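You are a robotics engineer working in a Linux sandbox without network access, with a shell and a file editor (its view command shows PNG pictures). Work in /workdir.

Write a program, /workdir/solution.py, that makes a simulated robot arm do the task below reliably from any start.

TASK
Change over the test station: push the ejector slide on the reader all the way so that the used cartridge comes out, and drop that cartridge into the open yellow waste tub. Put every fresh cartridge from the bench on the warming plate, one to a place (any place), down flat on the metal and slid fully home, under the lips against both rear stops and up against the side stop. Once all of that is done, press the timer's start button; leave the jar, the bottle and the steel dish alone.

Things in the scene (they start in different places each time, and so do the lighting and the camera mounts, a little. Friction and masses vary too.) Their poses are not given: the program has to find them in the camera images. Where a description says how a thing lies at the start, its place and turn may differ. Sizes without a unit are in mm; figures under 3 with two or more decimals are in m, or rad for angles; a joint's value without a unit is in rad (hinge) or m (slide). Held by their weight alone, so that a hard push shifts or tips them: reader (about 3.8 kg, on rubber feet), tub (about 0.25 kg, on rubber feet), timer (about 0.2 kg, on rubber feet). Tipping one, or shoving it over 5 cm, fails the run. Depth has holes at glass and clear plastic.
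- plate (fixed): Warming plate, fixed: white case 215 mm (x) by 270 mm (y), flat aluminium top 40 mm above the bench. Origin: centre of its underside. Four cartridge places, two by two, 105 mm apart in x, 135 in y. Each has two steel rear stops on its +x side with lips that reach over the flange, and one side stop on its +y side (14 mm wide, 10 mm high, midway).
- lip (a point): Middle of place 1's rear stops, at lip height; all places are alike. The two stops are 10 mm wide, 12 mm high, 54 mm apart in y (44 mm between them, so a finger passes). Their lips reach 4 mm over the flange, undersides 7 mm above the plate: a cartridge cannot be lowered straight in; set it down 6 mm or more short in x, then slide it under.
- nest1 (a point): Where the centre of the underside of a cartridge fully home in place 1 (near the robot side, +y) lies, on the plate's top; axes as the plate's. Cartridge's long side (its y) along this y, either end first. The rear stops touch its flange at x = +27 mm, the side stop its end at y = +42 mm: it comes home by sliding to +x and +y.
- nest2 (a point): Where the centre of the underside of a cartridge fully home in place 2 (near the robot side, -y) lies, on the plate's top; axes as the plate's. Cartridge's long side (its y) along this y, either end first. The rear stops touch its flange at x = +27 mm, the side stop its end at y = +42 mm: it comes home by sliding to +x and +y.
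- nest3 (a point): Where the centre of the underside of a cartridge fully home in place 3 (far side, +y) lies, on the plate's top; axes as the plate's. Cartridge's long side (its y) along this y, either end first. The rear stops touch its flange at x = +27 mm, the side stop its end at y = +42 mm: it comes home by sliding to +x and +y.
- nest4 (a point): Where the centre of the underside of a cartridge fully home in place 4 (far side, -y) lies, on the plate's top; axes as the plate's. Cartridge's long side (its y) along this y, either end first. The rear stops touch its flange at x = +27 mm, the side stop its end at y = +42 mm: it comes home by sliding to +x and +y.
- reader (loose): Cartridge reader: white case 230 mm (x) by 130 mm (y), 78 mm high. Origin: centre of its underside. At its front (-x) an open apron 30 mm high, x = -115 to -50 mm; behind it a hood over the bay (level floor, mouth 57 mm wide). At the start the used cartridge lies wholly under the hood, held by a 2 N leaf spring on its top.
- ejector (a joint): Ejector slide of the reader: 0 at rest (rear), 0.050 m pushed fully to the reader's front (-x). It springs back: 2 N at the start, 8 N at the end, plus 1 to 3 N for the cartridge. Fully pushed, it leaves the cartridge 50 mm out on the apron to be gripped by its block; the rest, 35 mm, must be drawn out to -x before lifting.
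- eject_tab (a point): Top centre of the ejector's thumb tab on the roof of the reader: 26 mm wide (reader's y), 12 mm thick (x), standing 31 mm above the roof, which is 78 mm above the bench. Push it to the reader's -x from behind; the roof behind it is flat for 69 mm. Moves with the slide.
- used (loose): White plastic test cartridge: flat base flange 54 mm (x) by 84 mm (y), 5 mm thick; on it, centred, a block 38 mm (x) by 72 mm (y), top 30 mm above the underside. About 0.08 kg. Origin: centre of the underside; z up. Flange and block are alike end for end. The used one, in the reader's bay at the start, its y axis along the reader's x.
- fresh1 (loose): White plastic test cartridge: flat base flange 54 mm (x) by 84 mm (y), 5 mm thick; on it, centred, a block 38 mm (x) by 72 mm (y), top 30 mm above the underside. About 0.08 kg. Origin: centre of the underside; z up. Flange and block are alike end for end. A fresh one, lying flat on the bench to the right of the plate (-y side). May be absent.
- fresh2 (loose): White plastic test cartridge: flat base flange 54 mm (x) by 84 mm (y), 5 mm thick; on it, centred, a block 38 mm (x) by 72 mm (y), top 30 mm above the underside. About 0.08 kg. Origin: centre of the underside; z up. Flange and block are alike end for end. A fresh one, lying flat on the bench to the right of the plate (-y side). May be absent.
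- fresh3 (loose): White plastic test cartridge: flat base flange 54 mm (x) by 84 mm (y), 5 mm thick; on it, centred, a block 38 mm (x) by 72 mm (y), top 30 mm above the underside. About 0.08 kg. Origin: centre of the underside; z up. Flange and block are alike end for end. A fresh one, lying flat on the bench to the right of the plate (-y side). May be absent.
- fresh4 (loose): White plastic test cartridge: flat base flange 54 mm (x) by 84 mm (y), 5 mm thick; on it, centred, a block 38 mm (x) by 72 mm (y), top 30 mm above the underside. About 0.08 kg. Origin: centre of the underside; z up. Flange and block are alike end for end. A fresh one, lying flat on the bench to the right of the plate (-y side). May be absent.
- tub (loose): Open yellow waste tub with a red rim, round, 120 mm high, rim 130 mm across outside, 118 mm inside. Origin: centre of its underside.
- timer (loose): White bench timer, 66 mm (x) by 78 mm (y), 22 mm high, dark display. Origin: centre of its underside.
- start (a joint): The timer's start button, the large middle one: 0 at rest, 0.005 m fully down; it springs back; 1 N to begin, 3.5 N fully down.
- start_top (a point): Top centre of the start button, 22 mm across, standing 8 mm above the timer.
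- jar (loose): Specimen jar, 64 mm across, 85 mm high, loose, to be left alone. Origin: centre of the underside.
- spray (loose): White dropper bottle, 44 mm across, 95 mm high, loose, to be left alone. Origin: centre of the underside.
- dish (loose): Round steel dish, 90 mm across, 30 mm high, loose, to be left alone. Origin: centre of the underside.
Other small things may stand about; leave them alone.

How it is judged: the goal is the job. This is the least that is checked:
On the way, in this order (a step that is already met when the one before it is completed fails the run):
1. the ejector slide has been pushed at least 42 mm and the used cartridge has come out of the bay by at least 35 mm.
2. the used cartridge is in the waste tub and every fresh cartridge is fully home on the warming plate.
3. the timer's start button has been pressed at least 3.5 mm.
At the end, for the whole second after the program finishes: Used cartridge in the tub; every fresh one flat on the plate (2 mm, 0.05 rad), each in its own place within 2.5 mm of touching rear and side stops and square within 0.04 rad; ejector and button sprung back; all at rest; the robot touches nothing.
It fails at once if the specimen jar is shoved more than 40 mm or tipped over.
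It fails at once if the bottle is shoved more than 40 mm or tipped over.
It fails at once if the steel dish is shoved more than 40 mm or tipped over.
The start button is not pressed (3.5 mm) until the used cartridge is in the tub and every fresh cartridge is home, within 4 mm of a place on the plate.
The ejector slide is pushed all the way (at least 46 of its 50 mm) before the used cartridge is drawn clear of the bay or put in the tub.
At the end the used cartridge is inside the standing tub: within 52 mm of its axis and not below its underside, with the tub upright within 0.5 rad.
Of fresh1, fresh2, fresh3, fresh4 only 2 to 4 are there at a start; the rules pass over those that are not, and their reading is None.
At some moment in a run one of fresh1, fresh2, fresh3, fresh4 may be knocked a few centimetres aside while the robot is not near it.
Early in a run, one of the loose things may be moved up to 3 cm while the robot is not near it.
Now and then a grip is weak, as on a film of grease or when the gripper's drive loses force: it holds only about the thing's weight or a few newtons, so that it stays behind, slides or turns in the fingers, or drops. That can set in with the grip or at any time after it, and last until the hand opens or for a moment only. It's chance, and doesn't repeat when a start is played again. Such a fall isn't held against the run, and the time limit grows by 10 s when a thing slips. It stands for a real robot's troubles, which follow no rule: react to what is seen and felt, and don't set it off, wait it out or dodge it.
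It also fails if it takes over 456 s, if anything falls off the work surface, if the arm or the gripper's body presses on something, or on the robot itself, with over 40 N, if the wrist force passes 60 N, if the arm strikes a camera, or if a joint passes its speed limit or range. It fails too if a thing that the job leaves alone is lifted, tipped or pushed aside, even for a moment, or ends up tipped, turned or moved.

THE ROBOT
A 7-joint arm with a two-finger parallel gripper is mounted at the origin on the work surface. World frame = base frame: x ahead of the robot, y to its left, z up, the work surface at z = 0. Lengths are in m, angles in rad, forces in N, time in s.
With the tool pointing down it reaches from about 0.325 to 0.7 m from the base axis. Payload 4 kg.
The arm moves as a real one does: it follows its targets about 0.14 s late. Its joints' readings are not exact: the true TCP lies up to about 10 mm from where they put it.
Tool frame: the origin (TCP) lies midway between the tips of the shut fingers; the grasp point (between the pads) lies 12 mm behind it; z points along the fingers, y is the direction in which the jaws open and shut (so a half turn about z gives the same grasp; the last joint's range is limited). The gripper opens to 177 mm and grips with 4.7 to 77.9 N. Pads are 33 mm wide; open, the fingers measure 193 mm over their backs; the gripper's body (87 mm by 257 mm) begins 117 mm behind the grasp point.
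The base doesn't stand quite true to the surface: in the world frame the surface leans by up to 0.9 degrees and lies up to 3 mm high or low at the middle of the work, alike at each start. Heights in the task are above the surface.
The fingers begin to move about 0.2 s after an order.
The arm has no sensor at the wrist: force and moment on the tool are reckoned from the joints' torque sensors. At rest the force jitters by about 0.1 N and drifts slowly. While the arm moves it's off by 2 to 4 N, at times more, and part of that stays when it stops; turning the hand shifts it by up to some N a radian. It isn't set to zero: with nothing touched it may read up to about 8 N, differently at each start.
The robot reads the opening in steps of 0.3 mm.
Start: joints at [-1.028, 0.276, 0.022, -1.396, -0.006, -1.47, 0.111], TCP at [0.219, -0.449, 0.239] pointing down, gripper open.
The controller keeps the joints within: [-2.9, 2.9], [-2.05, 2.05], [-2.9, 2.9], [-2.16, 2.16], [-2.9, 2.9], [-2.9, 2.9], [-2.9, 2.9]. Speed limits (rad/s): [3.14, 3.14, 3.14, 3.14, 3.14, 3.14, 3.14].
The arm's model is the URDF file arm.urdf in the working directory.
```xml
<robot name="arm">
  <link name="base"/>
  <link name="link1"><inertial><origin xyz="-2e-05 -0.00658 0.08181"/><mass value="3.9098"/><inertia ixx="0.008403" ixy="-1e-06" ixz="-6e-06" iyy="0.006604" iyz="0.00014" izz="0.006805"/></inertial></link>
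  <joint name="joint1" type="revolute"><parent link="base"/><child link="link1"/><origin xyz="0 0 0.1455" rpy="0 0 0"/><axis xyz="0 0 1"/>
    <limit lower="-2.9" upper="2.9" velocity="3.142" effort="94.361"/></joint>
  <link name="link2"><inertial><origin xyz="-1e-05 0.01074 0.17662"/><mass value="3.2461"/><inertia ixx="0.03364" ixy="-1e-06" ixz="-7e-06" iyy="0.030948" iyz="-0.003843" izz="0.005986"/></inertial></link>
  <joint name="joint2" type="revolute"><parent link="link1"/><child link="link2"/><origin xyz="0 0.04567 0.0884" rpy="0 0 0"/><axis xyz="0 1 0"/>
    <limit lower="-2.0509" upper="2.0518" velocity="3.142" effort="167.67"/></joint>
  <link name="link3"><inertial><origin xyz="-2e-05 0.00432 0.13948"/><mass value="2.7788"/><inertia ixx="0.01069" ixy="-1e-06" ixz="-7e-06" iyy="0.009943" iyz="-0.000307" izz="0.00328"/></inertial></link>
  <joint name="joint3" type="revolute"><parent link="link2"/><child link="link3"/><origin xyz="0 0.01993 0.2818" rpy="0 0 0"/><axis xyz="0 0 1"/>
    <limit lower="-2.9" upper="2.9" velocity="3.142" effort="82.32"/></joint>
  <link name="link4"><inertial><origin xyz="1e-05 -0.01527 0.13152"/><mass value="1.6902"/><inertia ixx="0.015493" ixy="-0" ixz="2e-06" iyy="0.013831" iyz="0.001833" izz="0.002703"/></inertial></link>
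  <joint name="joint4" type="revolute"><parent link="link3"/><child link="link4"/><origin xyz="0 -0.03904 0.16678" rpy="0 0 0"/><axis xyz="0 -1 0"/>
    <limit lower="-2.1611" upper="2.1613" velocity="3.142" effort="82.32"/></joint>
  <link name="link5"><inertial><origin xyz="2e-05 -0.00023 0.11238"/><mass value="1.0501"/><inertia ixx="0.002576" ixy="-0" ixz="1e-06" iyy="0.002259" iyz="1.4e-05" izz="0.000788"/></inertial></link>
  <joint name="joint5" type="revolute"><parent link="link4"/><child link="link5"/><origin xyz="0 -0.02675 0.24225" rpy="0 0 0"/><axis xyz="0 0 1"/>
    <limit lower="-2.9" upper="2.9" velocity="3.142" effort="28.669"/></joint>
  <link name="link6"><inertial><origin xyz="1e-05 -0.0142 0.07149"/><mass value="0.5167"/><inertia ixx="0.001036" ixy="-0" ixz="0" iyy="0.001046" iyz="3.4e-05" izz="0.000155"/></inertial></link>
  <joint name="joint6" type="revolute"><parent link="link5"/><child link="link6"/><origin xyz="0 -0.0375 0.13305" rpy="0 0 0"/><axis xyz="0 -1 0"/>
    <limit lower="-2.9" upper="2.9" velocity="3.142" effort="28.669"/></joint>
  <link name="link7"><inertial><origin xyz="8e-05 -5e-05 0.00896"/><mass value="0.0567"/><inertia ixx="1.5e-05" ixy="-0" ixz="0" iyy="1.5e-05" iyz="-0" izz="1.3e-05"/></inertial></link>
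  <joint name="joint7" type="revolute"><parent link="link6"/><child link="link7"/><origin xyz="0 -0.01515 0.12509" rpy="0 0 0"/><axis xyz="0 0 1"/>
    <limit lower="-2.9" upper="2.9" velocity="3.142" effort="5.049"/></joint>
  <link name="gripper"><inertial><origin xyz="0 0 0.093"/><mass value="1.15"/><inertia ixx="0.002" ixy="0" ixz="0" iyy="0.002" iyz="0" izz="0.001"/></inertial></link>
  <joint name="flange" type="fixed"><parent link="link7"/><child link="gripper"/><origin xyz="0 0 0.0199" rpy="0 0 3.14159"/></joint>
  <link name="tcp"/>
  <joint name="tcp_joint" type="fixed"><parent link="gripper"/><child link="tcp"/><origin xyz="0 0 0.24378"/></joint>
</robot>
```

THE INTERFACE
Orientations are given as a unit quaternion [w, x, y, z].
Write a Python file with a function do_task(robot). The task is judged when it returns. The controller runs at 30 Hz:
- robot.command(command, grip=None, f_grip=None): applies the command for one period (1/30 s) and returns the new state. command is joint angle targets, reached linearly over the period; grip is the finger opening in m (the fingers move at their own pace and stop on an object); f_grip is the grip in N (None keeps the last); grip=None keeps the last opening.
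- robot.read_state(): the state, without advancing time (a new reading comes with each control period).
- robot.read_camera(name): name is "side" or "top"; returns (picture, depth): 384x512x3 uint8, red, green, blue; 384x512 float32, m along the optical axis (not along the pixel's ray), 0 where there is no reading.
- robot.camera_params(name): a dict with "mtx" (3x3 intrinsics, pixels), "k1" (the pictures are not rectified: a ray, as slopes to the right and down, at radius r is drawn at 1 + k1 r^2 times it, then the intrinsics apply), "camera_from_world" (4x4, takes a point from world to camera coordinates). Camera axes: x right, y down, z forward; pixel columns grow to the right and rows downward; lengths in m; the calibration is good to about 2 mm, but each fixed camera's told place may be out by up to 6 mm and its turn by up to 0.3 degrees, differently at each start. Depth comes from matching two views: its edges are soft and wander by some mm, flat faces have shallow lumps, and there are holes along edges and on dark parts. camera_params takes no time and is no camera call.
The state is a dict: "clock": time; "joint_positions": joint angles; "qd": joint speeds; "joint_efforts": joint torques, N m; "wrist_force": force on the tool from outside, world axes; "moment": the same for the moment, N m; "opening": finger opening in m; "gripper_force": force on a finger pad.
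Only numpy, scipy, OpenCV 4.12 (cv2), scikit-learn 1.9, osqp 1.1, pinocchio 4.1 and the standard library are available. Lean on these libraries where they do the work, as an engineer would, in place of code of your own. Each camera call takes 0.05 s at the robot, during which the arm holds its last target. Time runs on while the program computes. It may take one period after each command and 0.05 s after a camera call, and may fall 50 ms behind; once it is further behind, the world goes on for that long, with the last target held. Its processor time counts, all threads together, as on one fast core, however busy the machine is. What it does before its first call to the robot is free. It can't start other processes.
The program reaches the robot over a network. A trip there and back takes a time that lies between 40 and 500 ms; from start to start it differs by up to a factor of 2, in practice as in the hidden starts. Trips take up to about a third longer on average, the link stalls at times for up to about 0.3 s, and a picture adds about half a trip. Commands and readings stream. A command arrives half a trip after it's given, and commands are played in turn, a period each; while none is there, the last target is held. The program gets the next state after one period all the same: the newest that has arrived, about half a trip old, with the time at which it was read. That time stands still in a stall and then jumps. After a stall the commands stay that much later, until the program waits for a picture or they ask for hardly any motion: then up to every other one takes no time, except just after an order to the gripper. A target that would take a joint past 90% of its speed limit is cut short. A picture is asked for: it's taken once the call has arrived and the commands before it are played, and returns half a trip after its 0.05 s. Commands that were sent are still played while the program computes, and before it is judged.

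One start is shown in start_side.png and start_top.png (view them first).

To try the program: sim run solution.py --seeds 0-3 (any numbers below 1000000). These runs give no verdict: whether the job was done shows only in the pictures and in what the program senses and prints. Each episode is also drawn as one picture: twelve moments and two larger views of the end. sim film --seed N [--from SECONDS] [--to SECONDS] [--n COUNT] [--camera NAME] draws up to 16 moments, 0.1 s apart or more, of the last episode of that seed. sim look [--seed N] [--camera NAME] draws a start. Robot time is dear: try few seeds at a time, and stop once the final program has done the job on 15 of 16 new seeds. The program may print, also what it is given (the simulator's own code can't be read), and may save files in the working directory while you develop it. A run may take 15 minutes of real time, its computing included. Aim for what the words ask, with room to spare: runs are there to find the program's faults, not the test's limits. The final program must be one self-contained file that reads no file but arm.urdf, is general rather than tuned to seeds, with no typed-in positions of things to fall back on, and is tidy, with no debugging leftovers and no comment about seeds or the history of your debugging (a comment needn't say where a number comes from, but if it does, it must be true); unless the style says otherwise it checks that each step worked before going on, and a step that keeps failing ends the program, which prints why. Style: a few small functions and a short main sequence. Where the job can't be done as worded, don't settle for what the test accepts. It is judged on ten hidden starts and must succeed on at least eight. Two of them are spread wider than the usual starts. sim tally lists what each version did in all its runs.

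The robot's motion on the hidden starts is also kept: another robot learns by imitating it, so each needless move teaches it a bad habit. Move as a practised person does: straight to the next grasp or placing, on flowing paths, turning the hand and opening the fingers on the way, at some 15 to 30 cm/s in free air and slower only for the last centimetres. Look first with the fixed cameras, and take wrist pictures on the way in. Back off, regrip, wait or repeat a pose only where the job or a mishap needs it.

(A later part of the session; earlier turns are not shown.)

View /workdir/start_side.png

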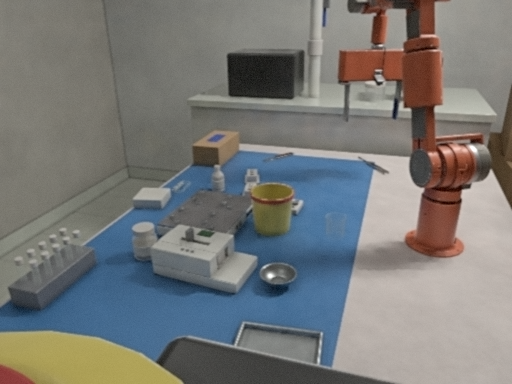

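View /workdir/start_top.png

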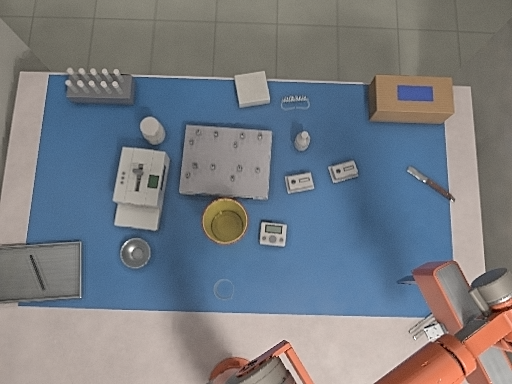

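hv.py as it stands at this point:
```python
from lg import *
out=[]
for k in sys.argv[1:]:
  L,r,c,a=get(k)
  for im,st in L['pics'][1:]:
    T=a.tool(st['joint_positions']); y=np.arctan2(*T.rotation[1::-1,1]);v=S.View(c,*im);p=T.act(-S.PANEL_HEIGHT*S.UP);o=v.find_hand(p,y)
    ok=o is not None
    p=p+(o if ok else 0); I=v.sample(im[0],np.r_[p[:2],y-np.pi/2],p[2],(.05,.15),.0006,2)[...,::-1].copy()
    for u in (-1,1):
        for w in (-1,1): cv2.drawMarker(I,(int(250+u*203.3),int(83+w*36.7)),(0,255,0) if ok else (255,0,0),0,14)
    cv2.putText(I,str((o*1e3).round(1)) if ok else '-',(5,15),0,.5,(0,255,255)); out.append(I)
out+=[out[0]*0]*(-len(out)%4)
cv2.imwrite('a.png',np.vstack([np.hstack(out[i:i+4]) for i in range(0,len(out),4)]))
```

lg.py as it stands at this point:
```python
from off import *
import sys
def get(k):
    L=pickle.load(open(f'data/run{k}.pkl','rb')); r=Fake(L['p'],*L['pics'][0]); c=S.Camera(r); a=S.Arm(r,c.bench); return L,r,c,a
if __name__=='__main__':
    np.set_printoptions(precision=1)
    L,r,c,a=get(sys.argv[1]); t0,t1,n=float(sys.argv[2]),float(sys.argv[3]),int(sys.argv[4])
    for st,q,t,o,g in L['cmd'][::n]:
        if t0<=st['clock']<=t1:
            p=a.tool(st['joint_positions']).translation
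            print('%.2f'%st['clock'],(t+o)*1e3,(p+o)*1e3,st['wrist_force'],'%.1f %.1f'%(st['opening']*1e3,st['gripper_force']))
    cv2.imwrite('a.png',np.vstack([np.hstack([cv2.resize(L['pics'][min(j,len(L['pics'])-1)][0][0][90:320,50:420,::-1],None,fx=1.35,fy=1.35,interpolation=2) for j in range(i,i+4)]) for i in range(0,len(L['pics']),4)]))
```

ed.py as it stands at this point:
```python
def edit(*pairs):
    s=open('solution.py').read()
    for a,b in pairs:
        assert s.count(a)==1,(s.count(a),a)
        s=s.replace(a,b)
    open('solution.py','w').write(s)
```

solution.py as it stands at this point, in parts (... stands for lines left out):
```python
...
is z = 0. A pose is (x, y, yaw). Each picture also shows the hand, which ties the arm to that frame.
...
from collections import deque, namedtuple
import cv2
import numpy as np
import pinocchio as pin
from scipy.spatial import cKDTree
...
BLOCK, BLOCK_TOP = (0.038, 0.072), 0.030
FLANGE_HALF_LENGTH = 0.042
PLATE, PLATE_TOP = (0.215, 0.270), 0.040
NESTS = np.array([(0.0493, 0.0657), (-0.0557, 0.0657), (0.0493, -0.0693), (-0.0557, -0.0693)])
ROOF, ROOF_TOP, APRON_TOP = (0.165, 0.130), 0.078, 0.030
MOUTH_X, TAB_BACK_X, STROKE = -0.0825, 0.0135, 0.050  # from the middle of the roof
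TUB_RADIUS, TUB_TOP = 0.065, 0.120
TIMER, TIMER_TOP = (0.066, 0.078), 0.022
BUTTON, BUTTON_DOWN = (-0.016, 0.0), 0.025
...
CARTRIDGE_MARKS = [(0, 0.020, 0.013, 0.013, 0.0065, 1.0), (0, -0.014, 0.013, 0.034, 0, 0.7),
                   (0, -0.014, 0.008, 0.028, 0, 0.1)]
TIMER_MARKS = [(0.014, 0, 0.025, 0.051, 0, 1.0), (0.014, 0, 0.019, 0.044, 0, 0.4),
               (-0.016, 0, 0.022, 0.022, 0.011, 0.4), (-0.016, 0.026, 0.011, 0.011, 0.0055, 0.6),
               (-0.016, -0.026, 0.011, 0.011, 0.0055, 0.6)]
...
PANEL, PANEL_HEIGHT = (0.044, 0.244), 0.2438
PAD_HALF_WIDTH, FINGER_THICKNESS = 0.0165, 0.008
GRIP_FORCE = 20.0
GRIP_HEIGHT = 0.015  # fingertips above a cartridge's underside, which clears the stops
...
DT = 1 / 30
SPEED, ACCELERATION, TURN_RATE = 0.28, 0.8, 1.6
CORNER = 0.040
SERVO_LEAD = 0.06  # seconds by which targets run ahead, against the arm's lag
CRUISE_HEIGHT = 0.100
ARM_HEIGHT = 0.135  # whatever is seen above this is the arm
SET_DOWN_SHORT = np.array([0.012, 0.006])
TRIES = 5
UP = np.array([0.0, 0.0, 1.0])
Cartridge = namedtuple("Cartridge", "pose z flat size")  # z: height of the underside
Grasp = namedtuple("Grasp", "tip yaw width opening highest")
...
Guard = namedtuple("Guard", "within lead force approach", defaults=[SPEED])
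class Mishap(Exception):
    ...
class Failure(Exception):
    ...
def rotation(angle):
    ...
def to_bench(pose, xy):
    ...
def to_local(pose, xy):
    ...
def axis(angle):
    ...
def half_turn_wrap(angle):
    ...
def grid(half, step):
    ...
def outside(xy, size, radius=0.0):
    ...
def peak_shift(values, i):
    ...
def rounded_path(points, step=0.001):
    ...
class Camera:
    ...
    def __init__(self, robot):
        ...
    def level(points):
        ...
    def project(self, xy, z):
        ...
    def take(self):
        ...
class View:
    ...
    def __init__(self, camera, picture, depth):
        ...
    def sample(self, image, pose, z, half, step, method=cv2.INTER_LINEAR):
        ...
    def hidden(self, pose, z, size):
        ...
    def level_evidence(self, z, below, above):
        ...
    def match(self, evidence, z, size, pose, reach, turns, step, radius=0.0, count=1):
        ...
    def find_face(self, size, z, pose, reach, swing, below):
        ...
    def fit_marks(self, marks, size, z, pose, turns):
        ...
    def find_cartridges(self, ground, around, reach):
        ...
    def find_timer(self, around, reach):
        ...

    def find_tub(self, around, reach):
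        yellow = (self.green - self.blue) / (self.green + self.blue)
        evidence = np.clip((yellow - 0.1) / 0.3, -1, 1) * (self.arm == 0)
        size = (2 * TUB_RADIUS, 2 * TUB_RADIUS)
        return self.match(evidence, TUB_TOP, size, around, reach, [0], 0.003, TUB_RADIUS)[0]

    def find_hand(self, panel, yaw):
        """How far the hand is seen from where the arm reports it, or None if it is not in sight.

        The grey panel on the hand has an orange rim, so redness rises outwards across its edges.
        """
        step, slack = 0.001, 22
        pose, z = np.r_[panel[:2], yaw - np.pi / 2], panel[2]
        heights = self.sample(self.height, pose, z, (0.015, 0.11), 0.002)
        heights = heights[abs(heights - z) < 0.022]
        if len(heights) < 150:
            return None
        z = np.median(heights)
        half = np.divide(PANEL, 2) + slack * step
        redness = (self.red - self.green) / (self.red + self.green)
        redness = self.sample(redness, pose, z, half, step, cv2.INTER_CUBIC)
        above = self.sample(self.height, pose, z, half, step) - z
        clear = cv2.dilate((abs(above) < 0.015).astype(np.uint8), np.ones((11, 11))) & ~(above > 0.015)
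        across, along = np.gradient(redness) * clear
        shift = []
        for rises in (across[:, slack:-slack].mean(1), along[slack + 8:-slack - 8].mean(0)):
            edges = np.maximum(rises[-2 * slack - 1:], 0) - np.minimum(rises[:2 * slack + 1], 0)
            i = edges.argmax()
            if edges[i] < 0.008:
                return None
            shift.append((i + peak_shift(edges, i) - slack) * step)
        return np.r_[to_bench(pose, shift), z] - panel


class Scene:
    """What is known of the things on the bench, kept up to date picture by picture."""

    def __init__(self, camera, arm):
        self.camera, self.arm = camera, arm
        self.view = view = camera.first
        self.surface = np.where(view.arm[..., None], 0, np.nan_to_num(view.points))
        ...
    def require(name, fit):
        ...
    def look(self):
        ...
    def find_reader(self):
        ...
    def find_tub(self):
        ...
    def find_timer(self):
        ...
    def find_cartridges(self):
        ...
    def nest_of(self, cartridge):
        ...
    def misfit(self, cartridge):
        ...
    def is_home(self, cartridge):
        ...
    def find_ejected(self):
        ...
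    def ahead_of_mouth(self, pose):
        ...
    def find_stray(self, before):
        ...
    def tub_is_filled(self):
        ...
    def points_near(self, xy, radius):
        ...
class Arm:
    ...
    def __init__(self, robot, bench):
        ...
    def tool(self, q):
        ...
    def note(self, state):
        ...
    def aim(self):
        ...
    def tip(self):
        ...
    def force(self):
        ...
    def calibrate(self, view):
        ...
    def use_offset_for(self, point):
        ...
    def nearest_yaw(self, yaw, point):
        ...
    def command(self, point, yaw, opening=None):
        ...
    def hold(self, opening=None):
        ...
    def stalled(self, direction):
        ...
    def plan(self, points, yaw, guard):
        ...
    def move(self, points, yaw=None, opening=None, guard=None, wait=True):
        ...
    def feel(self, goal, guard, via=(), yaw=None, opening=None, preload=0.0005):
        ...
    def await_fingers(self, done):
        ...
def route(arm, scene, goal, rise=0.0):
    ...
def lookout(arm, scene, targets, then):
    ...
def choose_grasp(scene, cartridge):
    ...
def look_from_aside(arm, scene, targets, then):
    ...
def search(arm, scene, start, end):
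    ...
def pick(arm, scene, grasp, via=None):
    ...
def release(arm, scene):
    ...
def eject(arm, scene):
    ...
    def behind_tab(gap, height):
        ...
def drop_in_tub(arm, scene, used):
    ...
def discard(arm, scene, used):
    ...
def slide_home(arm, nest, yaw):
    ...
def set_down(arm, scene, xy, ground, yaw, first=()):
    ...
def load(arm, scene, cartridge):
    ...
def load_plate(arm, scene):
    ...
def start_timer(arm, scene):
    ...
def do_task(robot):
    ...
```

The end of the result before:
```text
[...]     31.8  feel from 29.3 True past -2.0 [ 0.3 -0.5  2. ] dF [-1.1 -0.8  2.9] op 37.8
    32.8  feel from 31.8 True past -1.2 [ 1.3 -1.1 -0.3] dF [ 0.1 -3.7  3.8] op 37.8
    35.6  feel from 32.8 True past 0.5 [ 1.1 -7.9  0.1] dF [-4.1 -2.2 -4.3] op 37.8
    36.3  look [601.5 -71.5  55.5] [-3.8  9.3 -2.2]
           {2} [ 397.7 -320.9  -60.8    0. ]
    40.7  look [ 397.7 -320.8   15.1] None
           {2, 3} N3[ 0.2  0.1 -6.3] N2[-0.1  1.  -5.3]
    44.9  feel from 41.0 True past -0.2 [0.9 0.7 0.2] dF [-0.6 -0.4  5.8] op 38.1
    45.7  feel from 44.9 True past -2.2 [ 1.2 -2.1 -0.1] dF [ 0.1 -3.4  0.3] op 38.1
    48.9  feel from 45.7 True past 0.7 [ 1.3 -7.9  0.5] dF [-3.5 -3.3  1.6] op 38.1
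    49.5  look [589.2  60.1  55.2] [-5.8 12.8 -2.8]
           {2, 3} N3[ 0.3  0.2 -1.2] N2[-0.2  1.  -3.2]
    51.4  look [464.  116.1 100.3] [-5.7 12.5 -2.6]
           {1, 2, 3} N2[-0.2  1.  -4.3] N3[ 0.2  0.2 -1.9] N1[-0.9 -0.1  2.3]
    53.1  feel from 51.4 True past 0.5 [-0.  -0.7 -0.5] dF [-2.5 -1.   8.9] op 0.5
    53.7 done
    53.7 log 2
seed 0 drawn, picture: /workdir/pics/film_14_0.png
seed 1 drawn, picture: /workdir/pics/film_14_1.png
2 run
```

```bash
cd /workdir; python hv.py 3 2; python lg.py 3 3.6 7.8 3 | cut -c1-90; python hv.py 3 2
```

View /workdir/a.png

```text
3.62 [617.5 296.5 152.4] [577. 226. 164.] [-2.   0.5 -6. ] 0.5 0.0
3.72 [622.9 306.8 146.2] [590.2 250.2 161.2] [-1.7  1.5 -6.7] 0.5 0.0
3.83 [624.2 309.3 138.1] [602.7 274.9 158.1] [-1.9  2.4 -5.5] 0.5 0.0
3.92 [624.2 309.3 134.2] [611.3 294.8 154.7] [-3.6  3.6 -4.8] 0.5 0.0
4.02 [624.2 309.3 133. ] [617.5 306.9 149.8] [-1.8  3.9 -4.8] 0.5 0.0
4.51 [622.6 311.4 133.3] [621.6 314.3 135. ] [-2.   1.4 -4.9] 0.5 0.0
4.62 [623.7 309.5 126.3] [622.  312.9 134.6] [-2.7  1.4 -5. ] 0.5 0.0
4.71 [623.9 309.1 112. ] [621.8 313.1 134.4] [-2.6  2.1 -4.8] 0.5 0.0
4.82 [622.  309.1 100.3] [622.2 312.9 133.5] [-2.4  1.9 -4.7] 0.5 0.0
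4.92 [616.8 309.2  96.4] [622.8 312.1 128.1] [-1.3  2.4 -4.8] 0.5 0.0
4.99 [608.  309.3  95.6] [623.4 311.  121. ] [-2.1  2.1 -4. ] 0.5 0.0
5.12 [602.  309.3  95. ] [622.8 308.3 104.5] [-2.   1.7 -5.9] 0.5 0.0
5.22 [596.  309.4  94.5] [618.9 306.   94. ] [-1.2  1.7 -5.7] 0.5 0.0
5.33 [590.1 309.5  93.9] [611.4 305.5  91. ] [-2.3  2.6 -7.2] 0.5 0.0
5.42 [584.1 309.6  93.3] [606.  306.   90.9] [ 0.5  0.8 -6.4] 0.5 1.2
5.48 [578.1 309.6  92.8] [603.  306.   91.1] [  3.4   1.5 -10. ] 0.5 2.1
5.61 [572.2 309.7  92.2] [595.9 306.1  92. ] [ 2.8  2.4 -9.6] 0.5 2.5
5.72 [566.2 309.8  91.6] [589.  306.3  92.4] [ 5.8 -0.1 -8.8] 0.5 3.0
5.82 [560.5 309.8  91.1] [584.  306.3  92.4] [ 4.4  1.4 -9.2] 0.5 3.2
5.90 [557.9 309.9  90.8] [579.6 306.3  92.4] [ 5.  -0.4 -7.9] 0.5 3.5
6.00 [555.7 309.9  90.6] [574.3 306.2  92.4] [ 6.5  2.2 -7.9] 0.5 3.8
6.11 [554.1 309.9  90.4] [568.7 306.2  92.4] [ 6.4  2.3 -7.4] 0.5 4.1
6.22 [553.9 309.9  90.4] [564.4 306.2  92.3] [ 7.2  0.5 -6.6] 0.5 4.2
6.32 [553.9 309.9  90.4] [562.5 306.2  92.3] [ 7.1  2.5 -5.6] 0.5 4.3
6.42 [553.9 309.9  90.4] [560.9 306.2  92.3] [ 6.9  1.7 -5.3] 0.5 4.3
6.52 [553.9 309.9  90.4] [560.2 306.2  92.3] [ 7.   2.  -4.9] 0.5 4.3
6.62 [553.9 309.9  90.4] [560.  306.2  92.3] [ 6.7  2.1 -4.8] 0.5 4.3
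6.72 [558.8 309.9  91.2] [560.  306.2  92.3] [ 7.1  2.4 -4.8] 0.5 4.3
6.81 [567.7 309.8  94.7] [559.9 306.2  92.3] [ 6.9  2.3 -4.9] 0.5 4.3
6.91 [572.7 309.7 104.1] [559.9 306.2  92.3] [ 6.7  2.5 -4.9] 0.5 4.3
7.03 [573.6 309.7 111.9] [561.  306.5  92.7] [  4.1  -0.6 -12.2] 0.5 3.3
7.11 [573.9 309.7 114.4] [565.5 307.3  94.4] [  3.2   0.9 -10.6] 0.5 2.9
7.19 [573.9 309.7 115. ] [570.7 308.2  99.1] [  4.2   2.8 -11.9] 0.5 2.7
7.72 [571.7 309.1 112.9] [577.1 308.8 113.7] [-1.4  2.8 -6.4] 12.9 0.0
7.80 [558.4 309.4 112.9] [577.6 307.7 113.4] [-1.3  2.9 -5.7] 27.0 0.0
```

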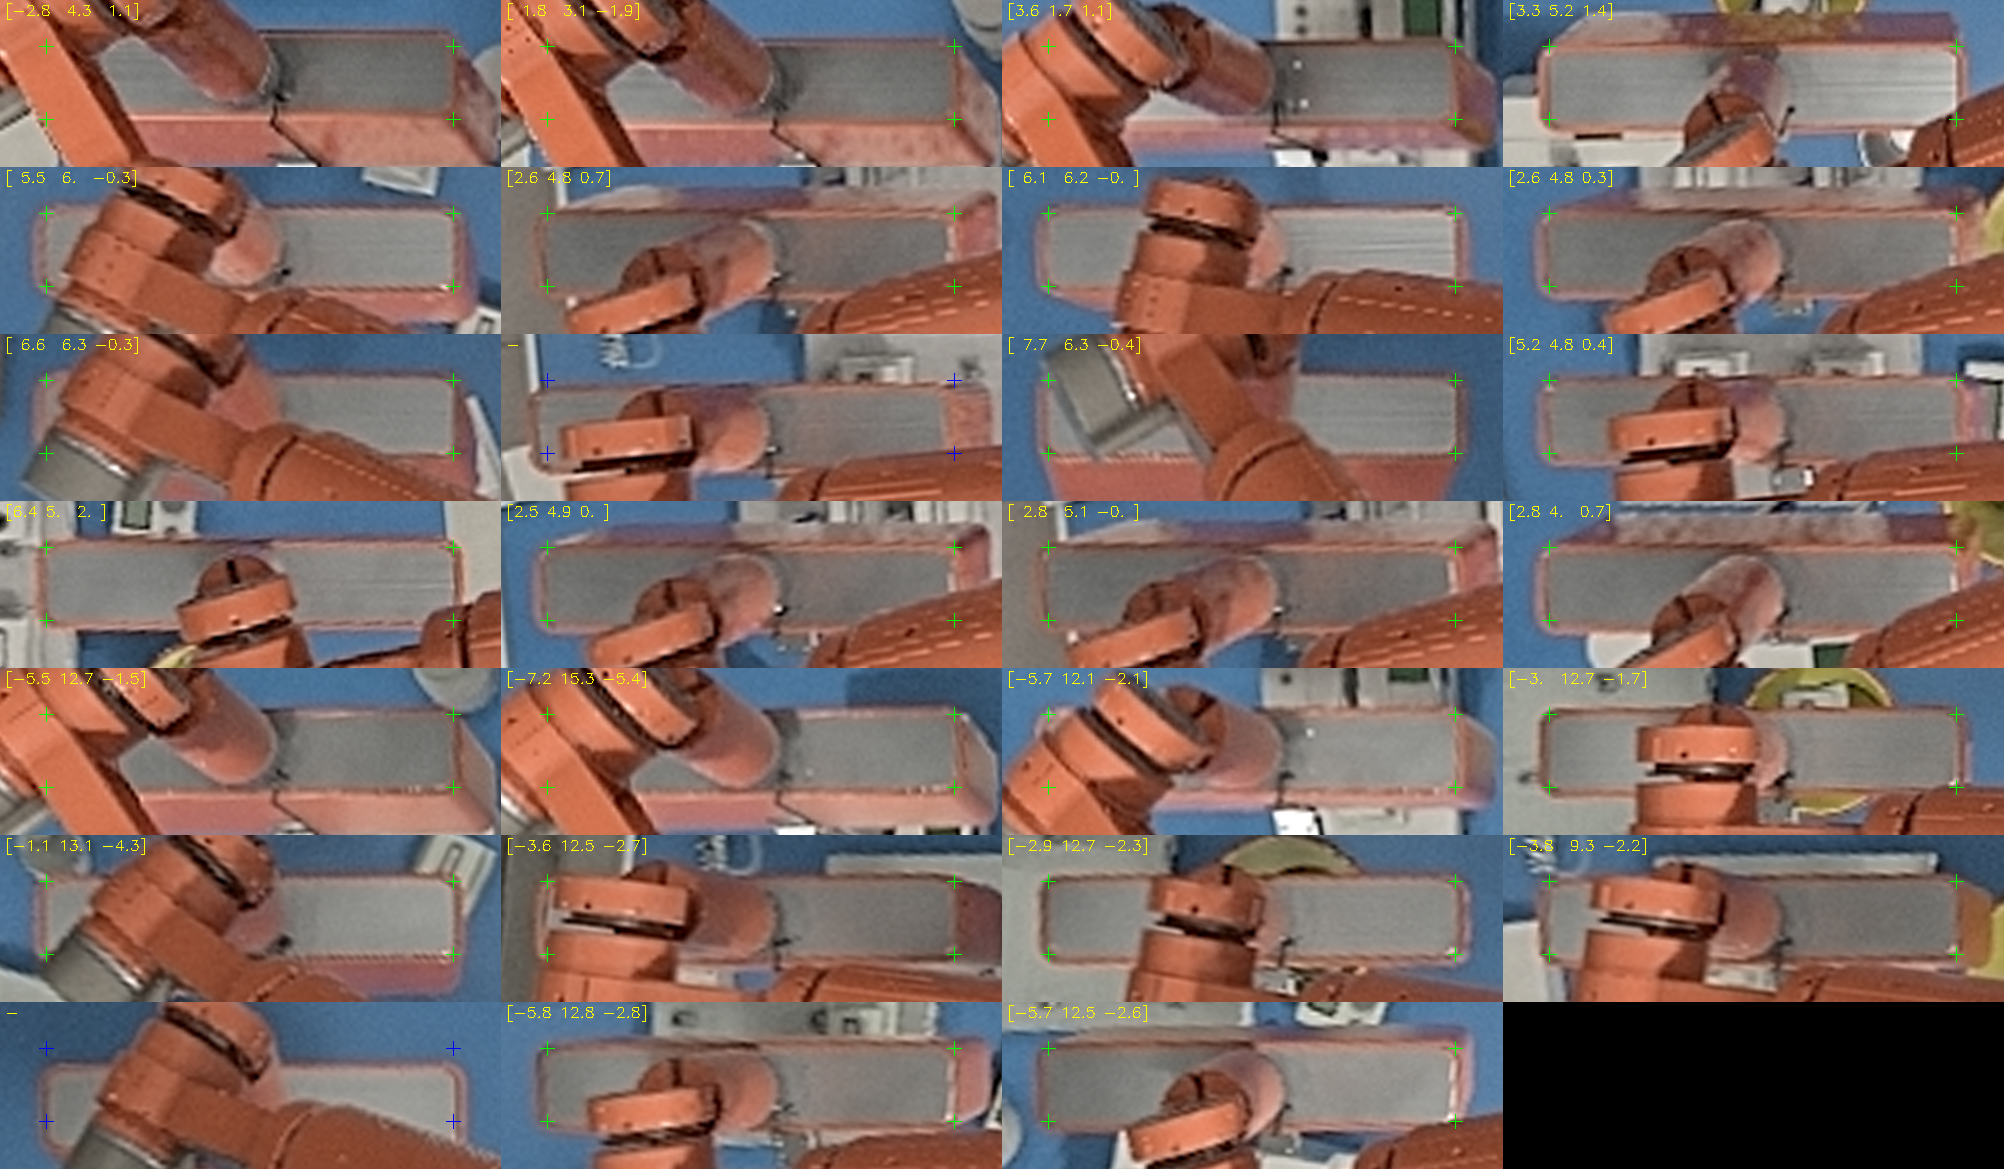

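```bash
cd /workdir; python - <<'E'
from ed import edit
s=open('solution.py').read()
fh=s[s.index("    def find_hand"):s.index("class Scene")]
edit((fh,'''    def find_hand(self, panel, yaw):
        """How far the grey panel on the hand is seen from where the arm puts it, or None."""
        pose = np.r_[panel[:2], yaw - np.pi / 2]
        tint = (self.red - self.blue) / (self.red + self.blue)
        heights, tints = (self.sample(image, pose, panel[2], (0.015, 0.11), 0.002) for image in (self.height, tint))
        on_panel = abs(heights - panel[2]) < 0.022
        if on_panel.sum() < 150:
            return None
        z, grey = np.median(heights[on_panel]), np.median(tints[on_panel])
        evidence = np.minimum((0.11 - abs(tint - grey)) / 0.07, (self.height - z + 0.06) / 0.04)
        evidence = np.where(self.height < z + 0.015, evidence.clip(-1, 1), 0).astype(np.float32)
        score, pose = self.match(evidence, z, PANEL, pose, 0.026, [0], 0.002)[0]
        return np.r_[pose[:2], z] - panel if score > 0.2 else None


'''))
E
python hv.py 3 2
```

View /workdir/a.png

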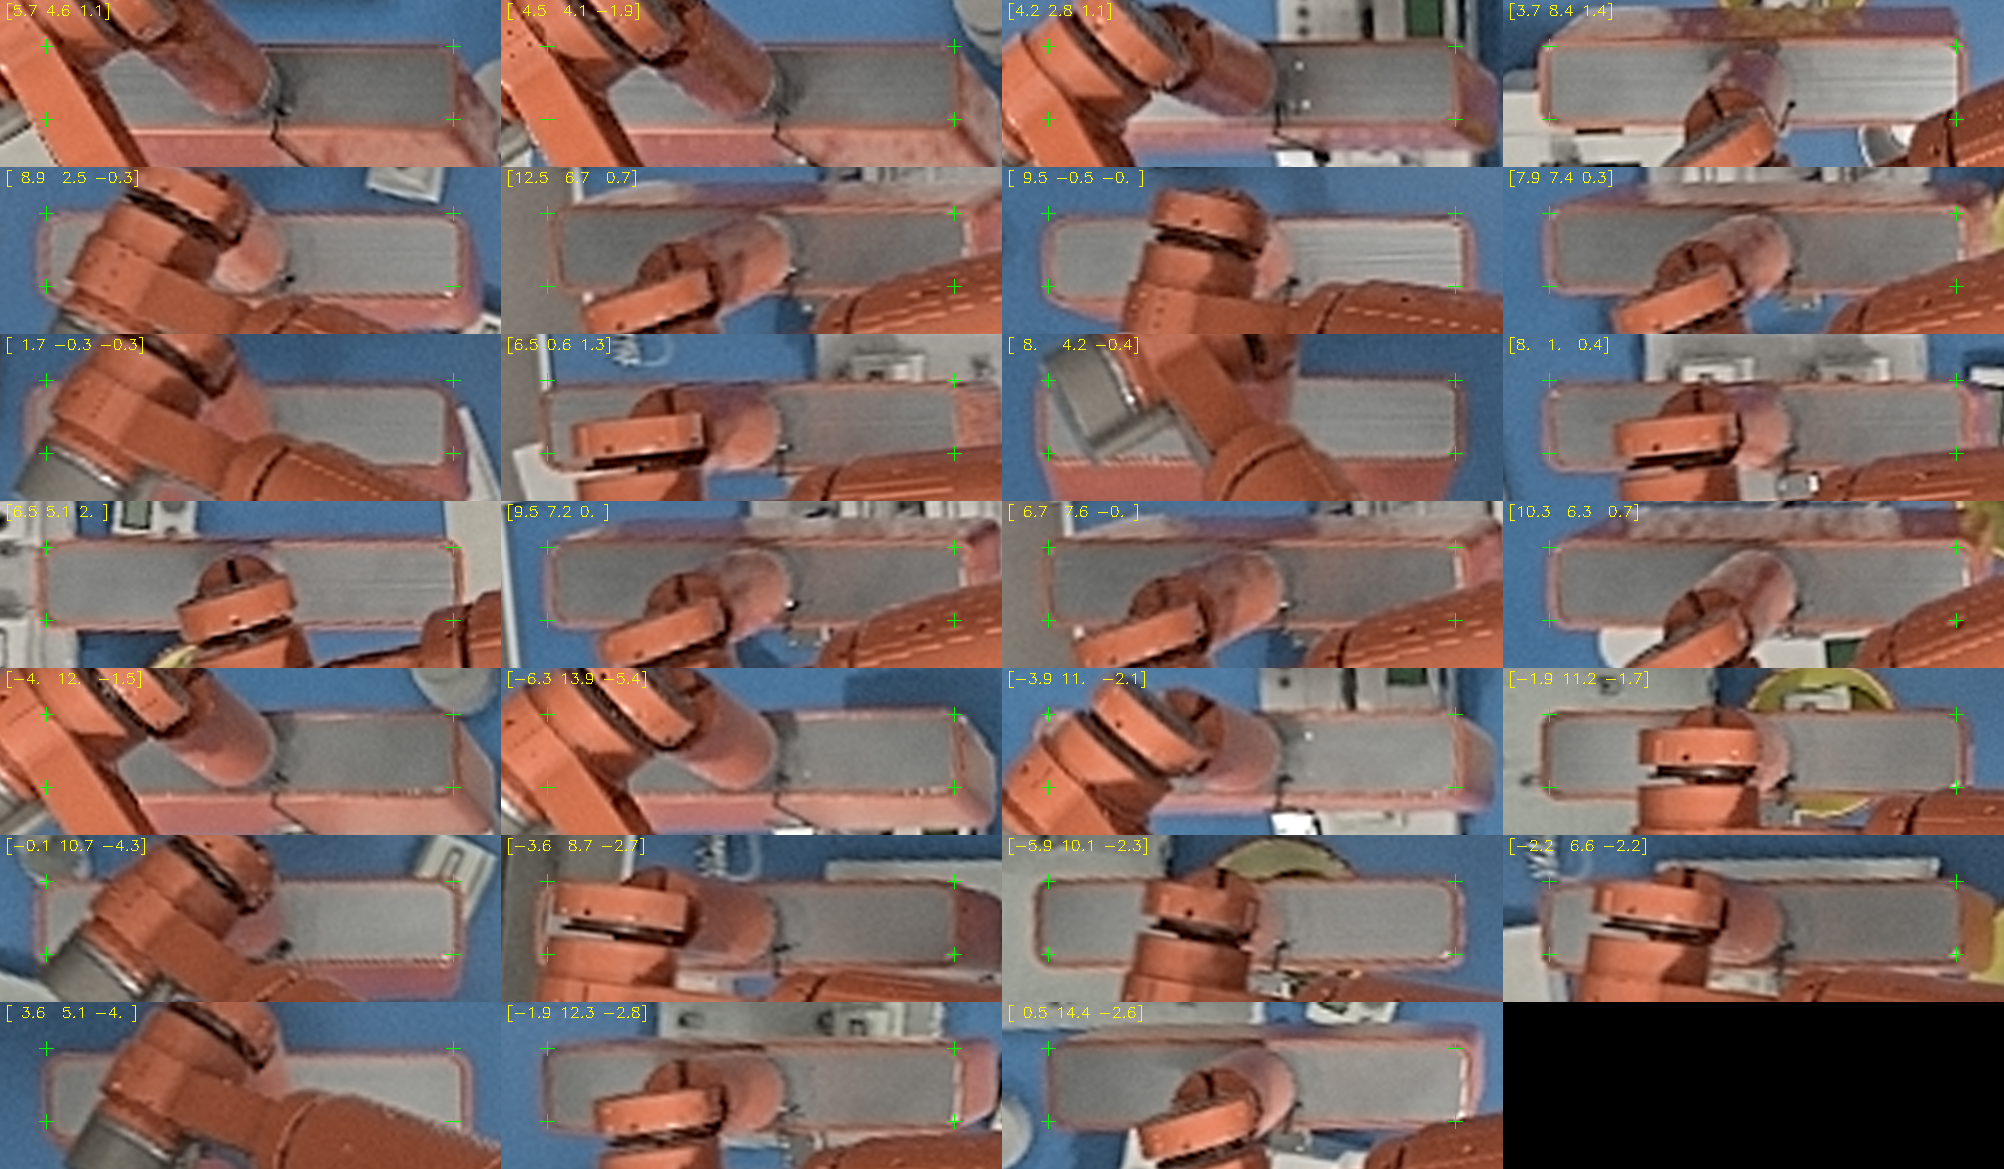

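```bash
cd /workdir; python - <<'E'
from ed import edit
s=open('solution.py').read()
fh=s[s.index("    def find_hand"):s.index("class Scene")]
edit((fh,'''    def find_hand(self, panel, yaw):
        """How far the grey panel on the hand is seen from where the arm puts it, or None."""
        step, slack = 0.001, 30
        pose = np.r_[panel[:2], yaw - np.pi / 2]
        redness = (self.red - self.green) / (self.red + self.green)
        heights, tints = (self.sample(image, pose, panel[2], (0.015, 0.11), 0.002)
                          for image in (self.height, redness))
        on_panel = abs(heights - panel[2]) < 0.022
        if on_panel.sum() < 150:
            return None
        z, grey = np.median(heights[on_panel]), np.median(tints[on_panel])
        half = np.divide(PANEL, 2) + slack * step
        above = self.sample(self.height, pose, z, half, step) - z
        beyond = (self.sample(redness, pose, z, half, step, cv2.INTER_CUBIC) - grey) / 0.15  # the orange rim
        beyond = np.ma.masked_where(above > 0.015, np.where(above > -0.08, beyond.clip(0, 1), 1))
        across = np.ma.hstack([beyond[:, slack + 10:slack + 80], beyond[:, -slack - 80:-slack - 10]])
        edge = np.r_[np.full(6, -1 / 6), 0, np.full(6, 1 / 6)]
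        shift = []
        for strip in (across, beyond[slack + 8:-slack - 8].T):
            profile = np.ma.median(strip, axis=1).filled(np.nan)
            rises = np.nan_to_num(np.correlate(profile, edge, "same"))
            scores = rises[-2 * slack - 1:].clip(0) - rises[:2 * slack + 1].clip(None, 0)
            i = 6 + scores[6:-6].argmax()
            if scores[i] < 0.35:
                return None
            shift.append((i + peak_shift(scores, i) - slack) * step)
        return np.r_[to_bench(pose, shift), z] - panel


'''))
E
python hv.py 3 2 1
```

View /workdir/a.png

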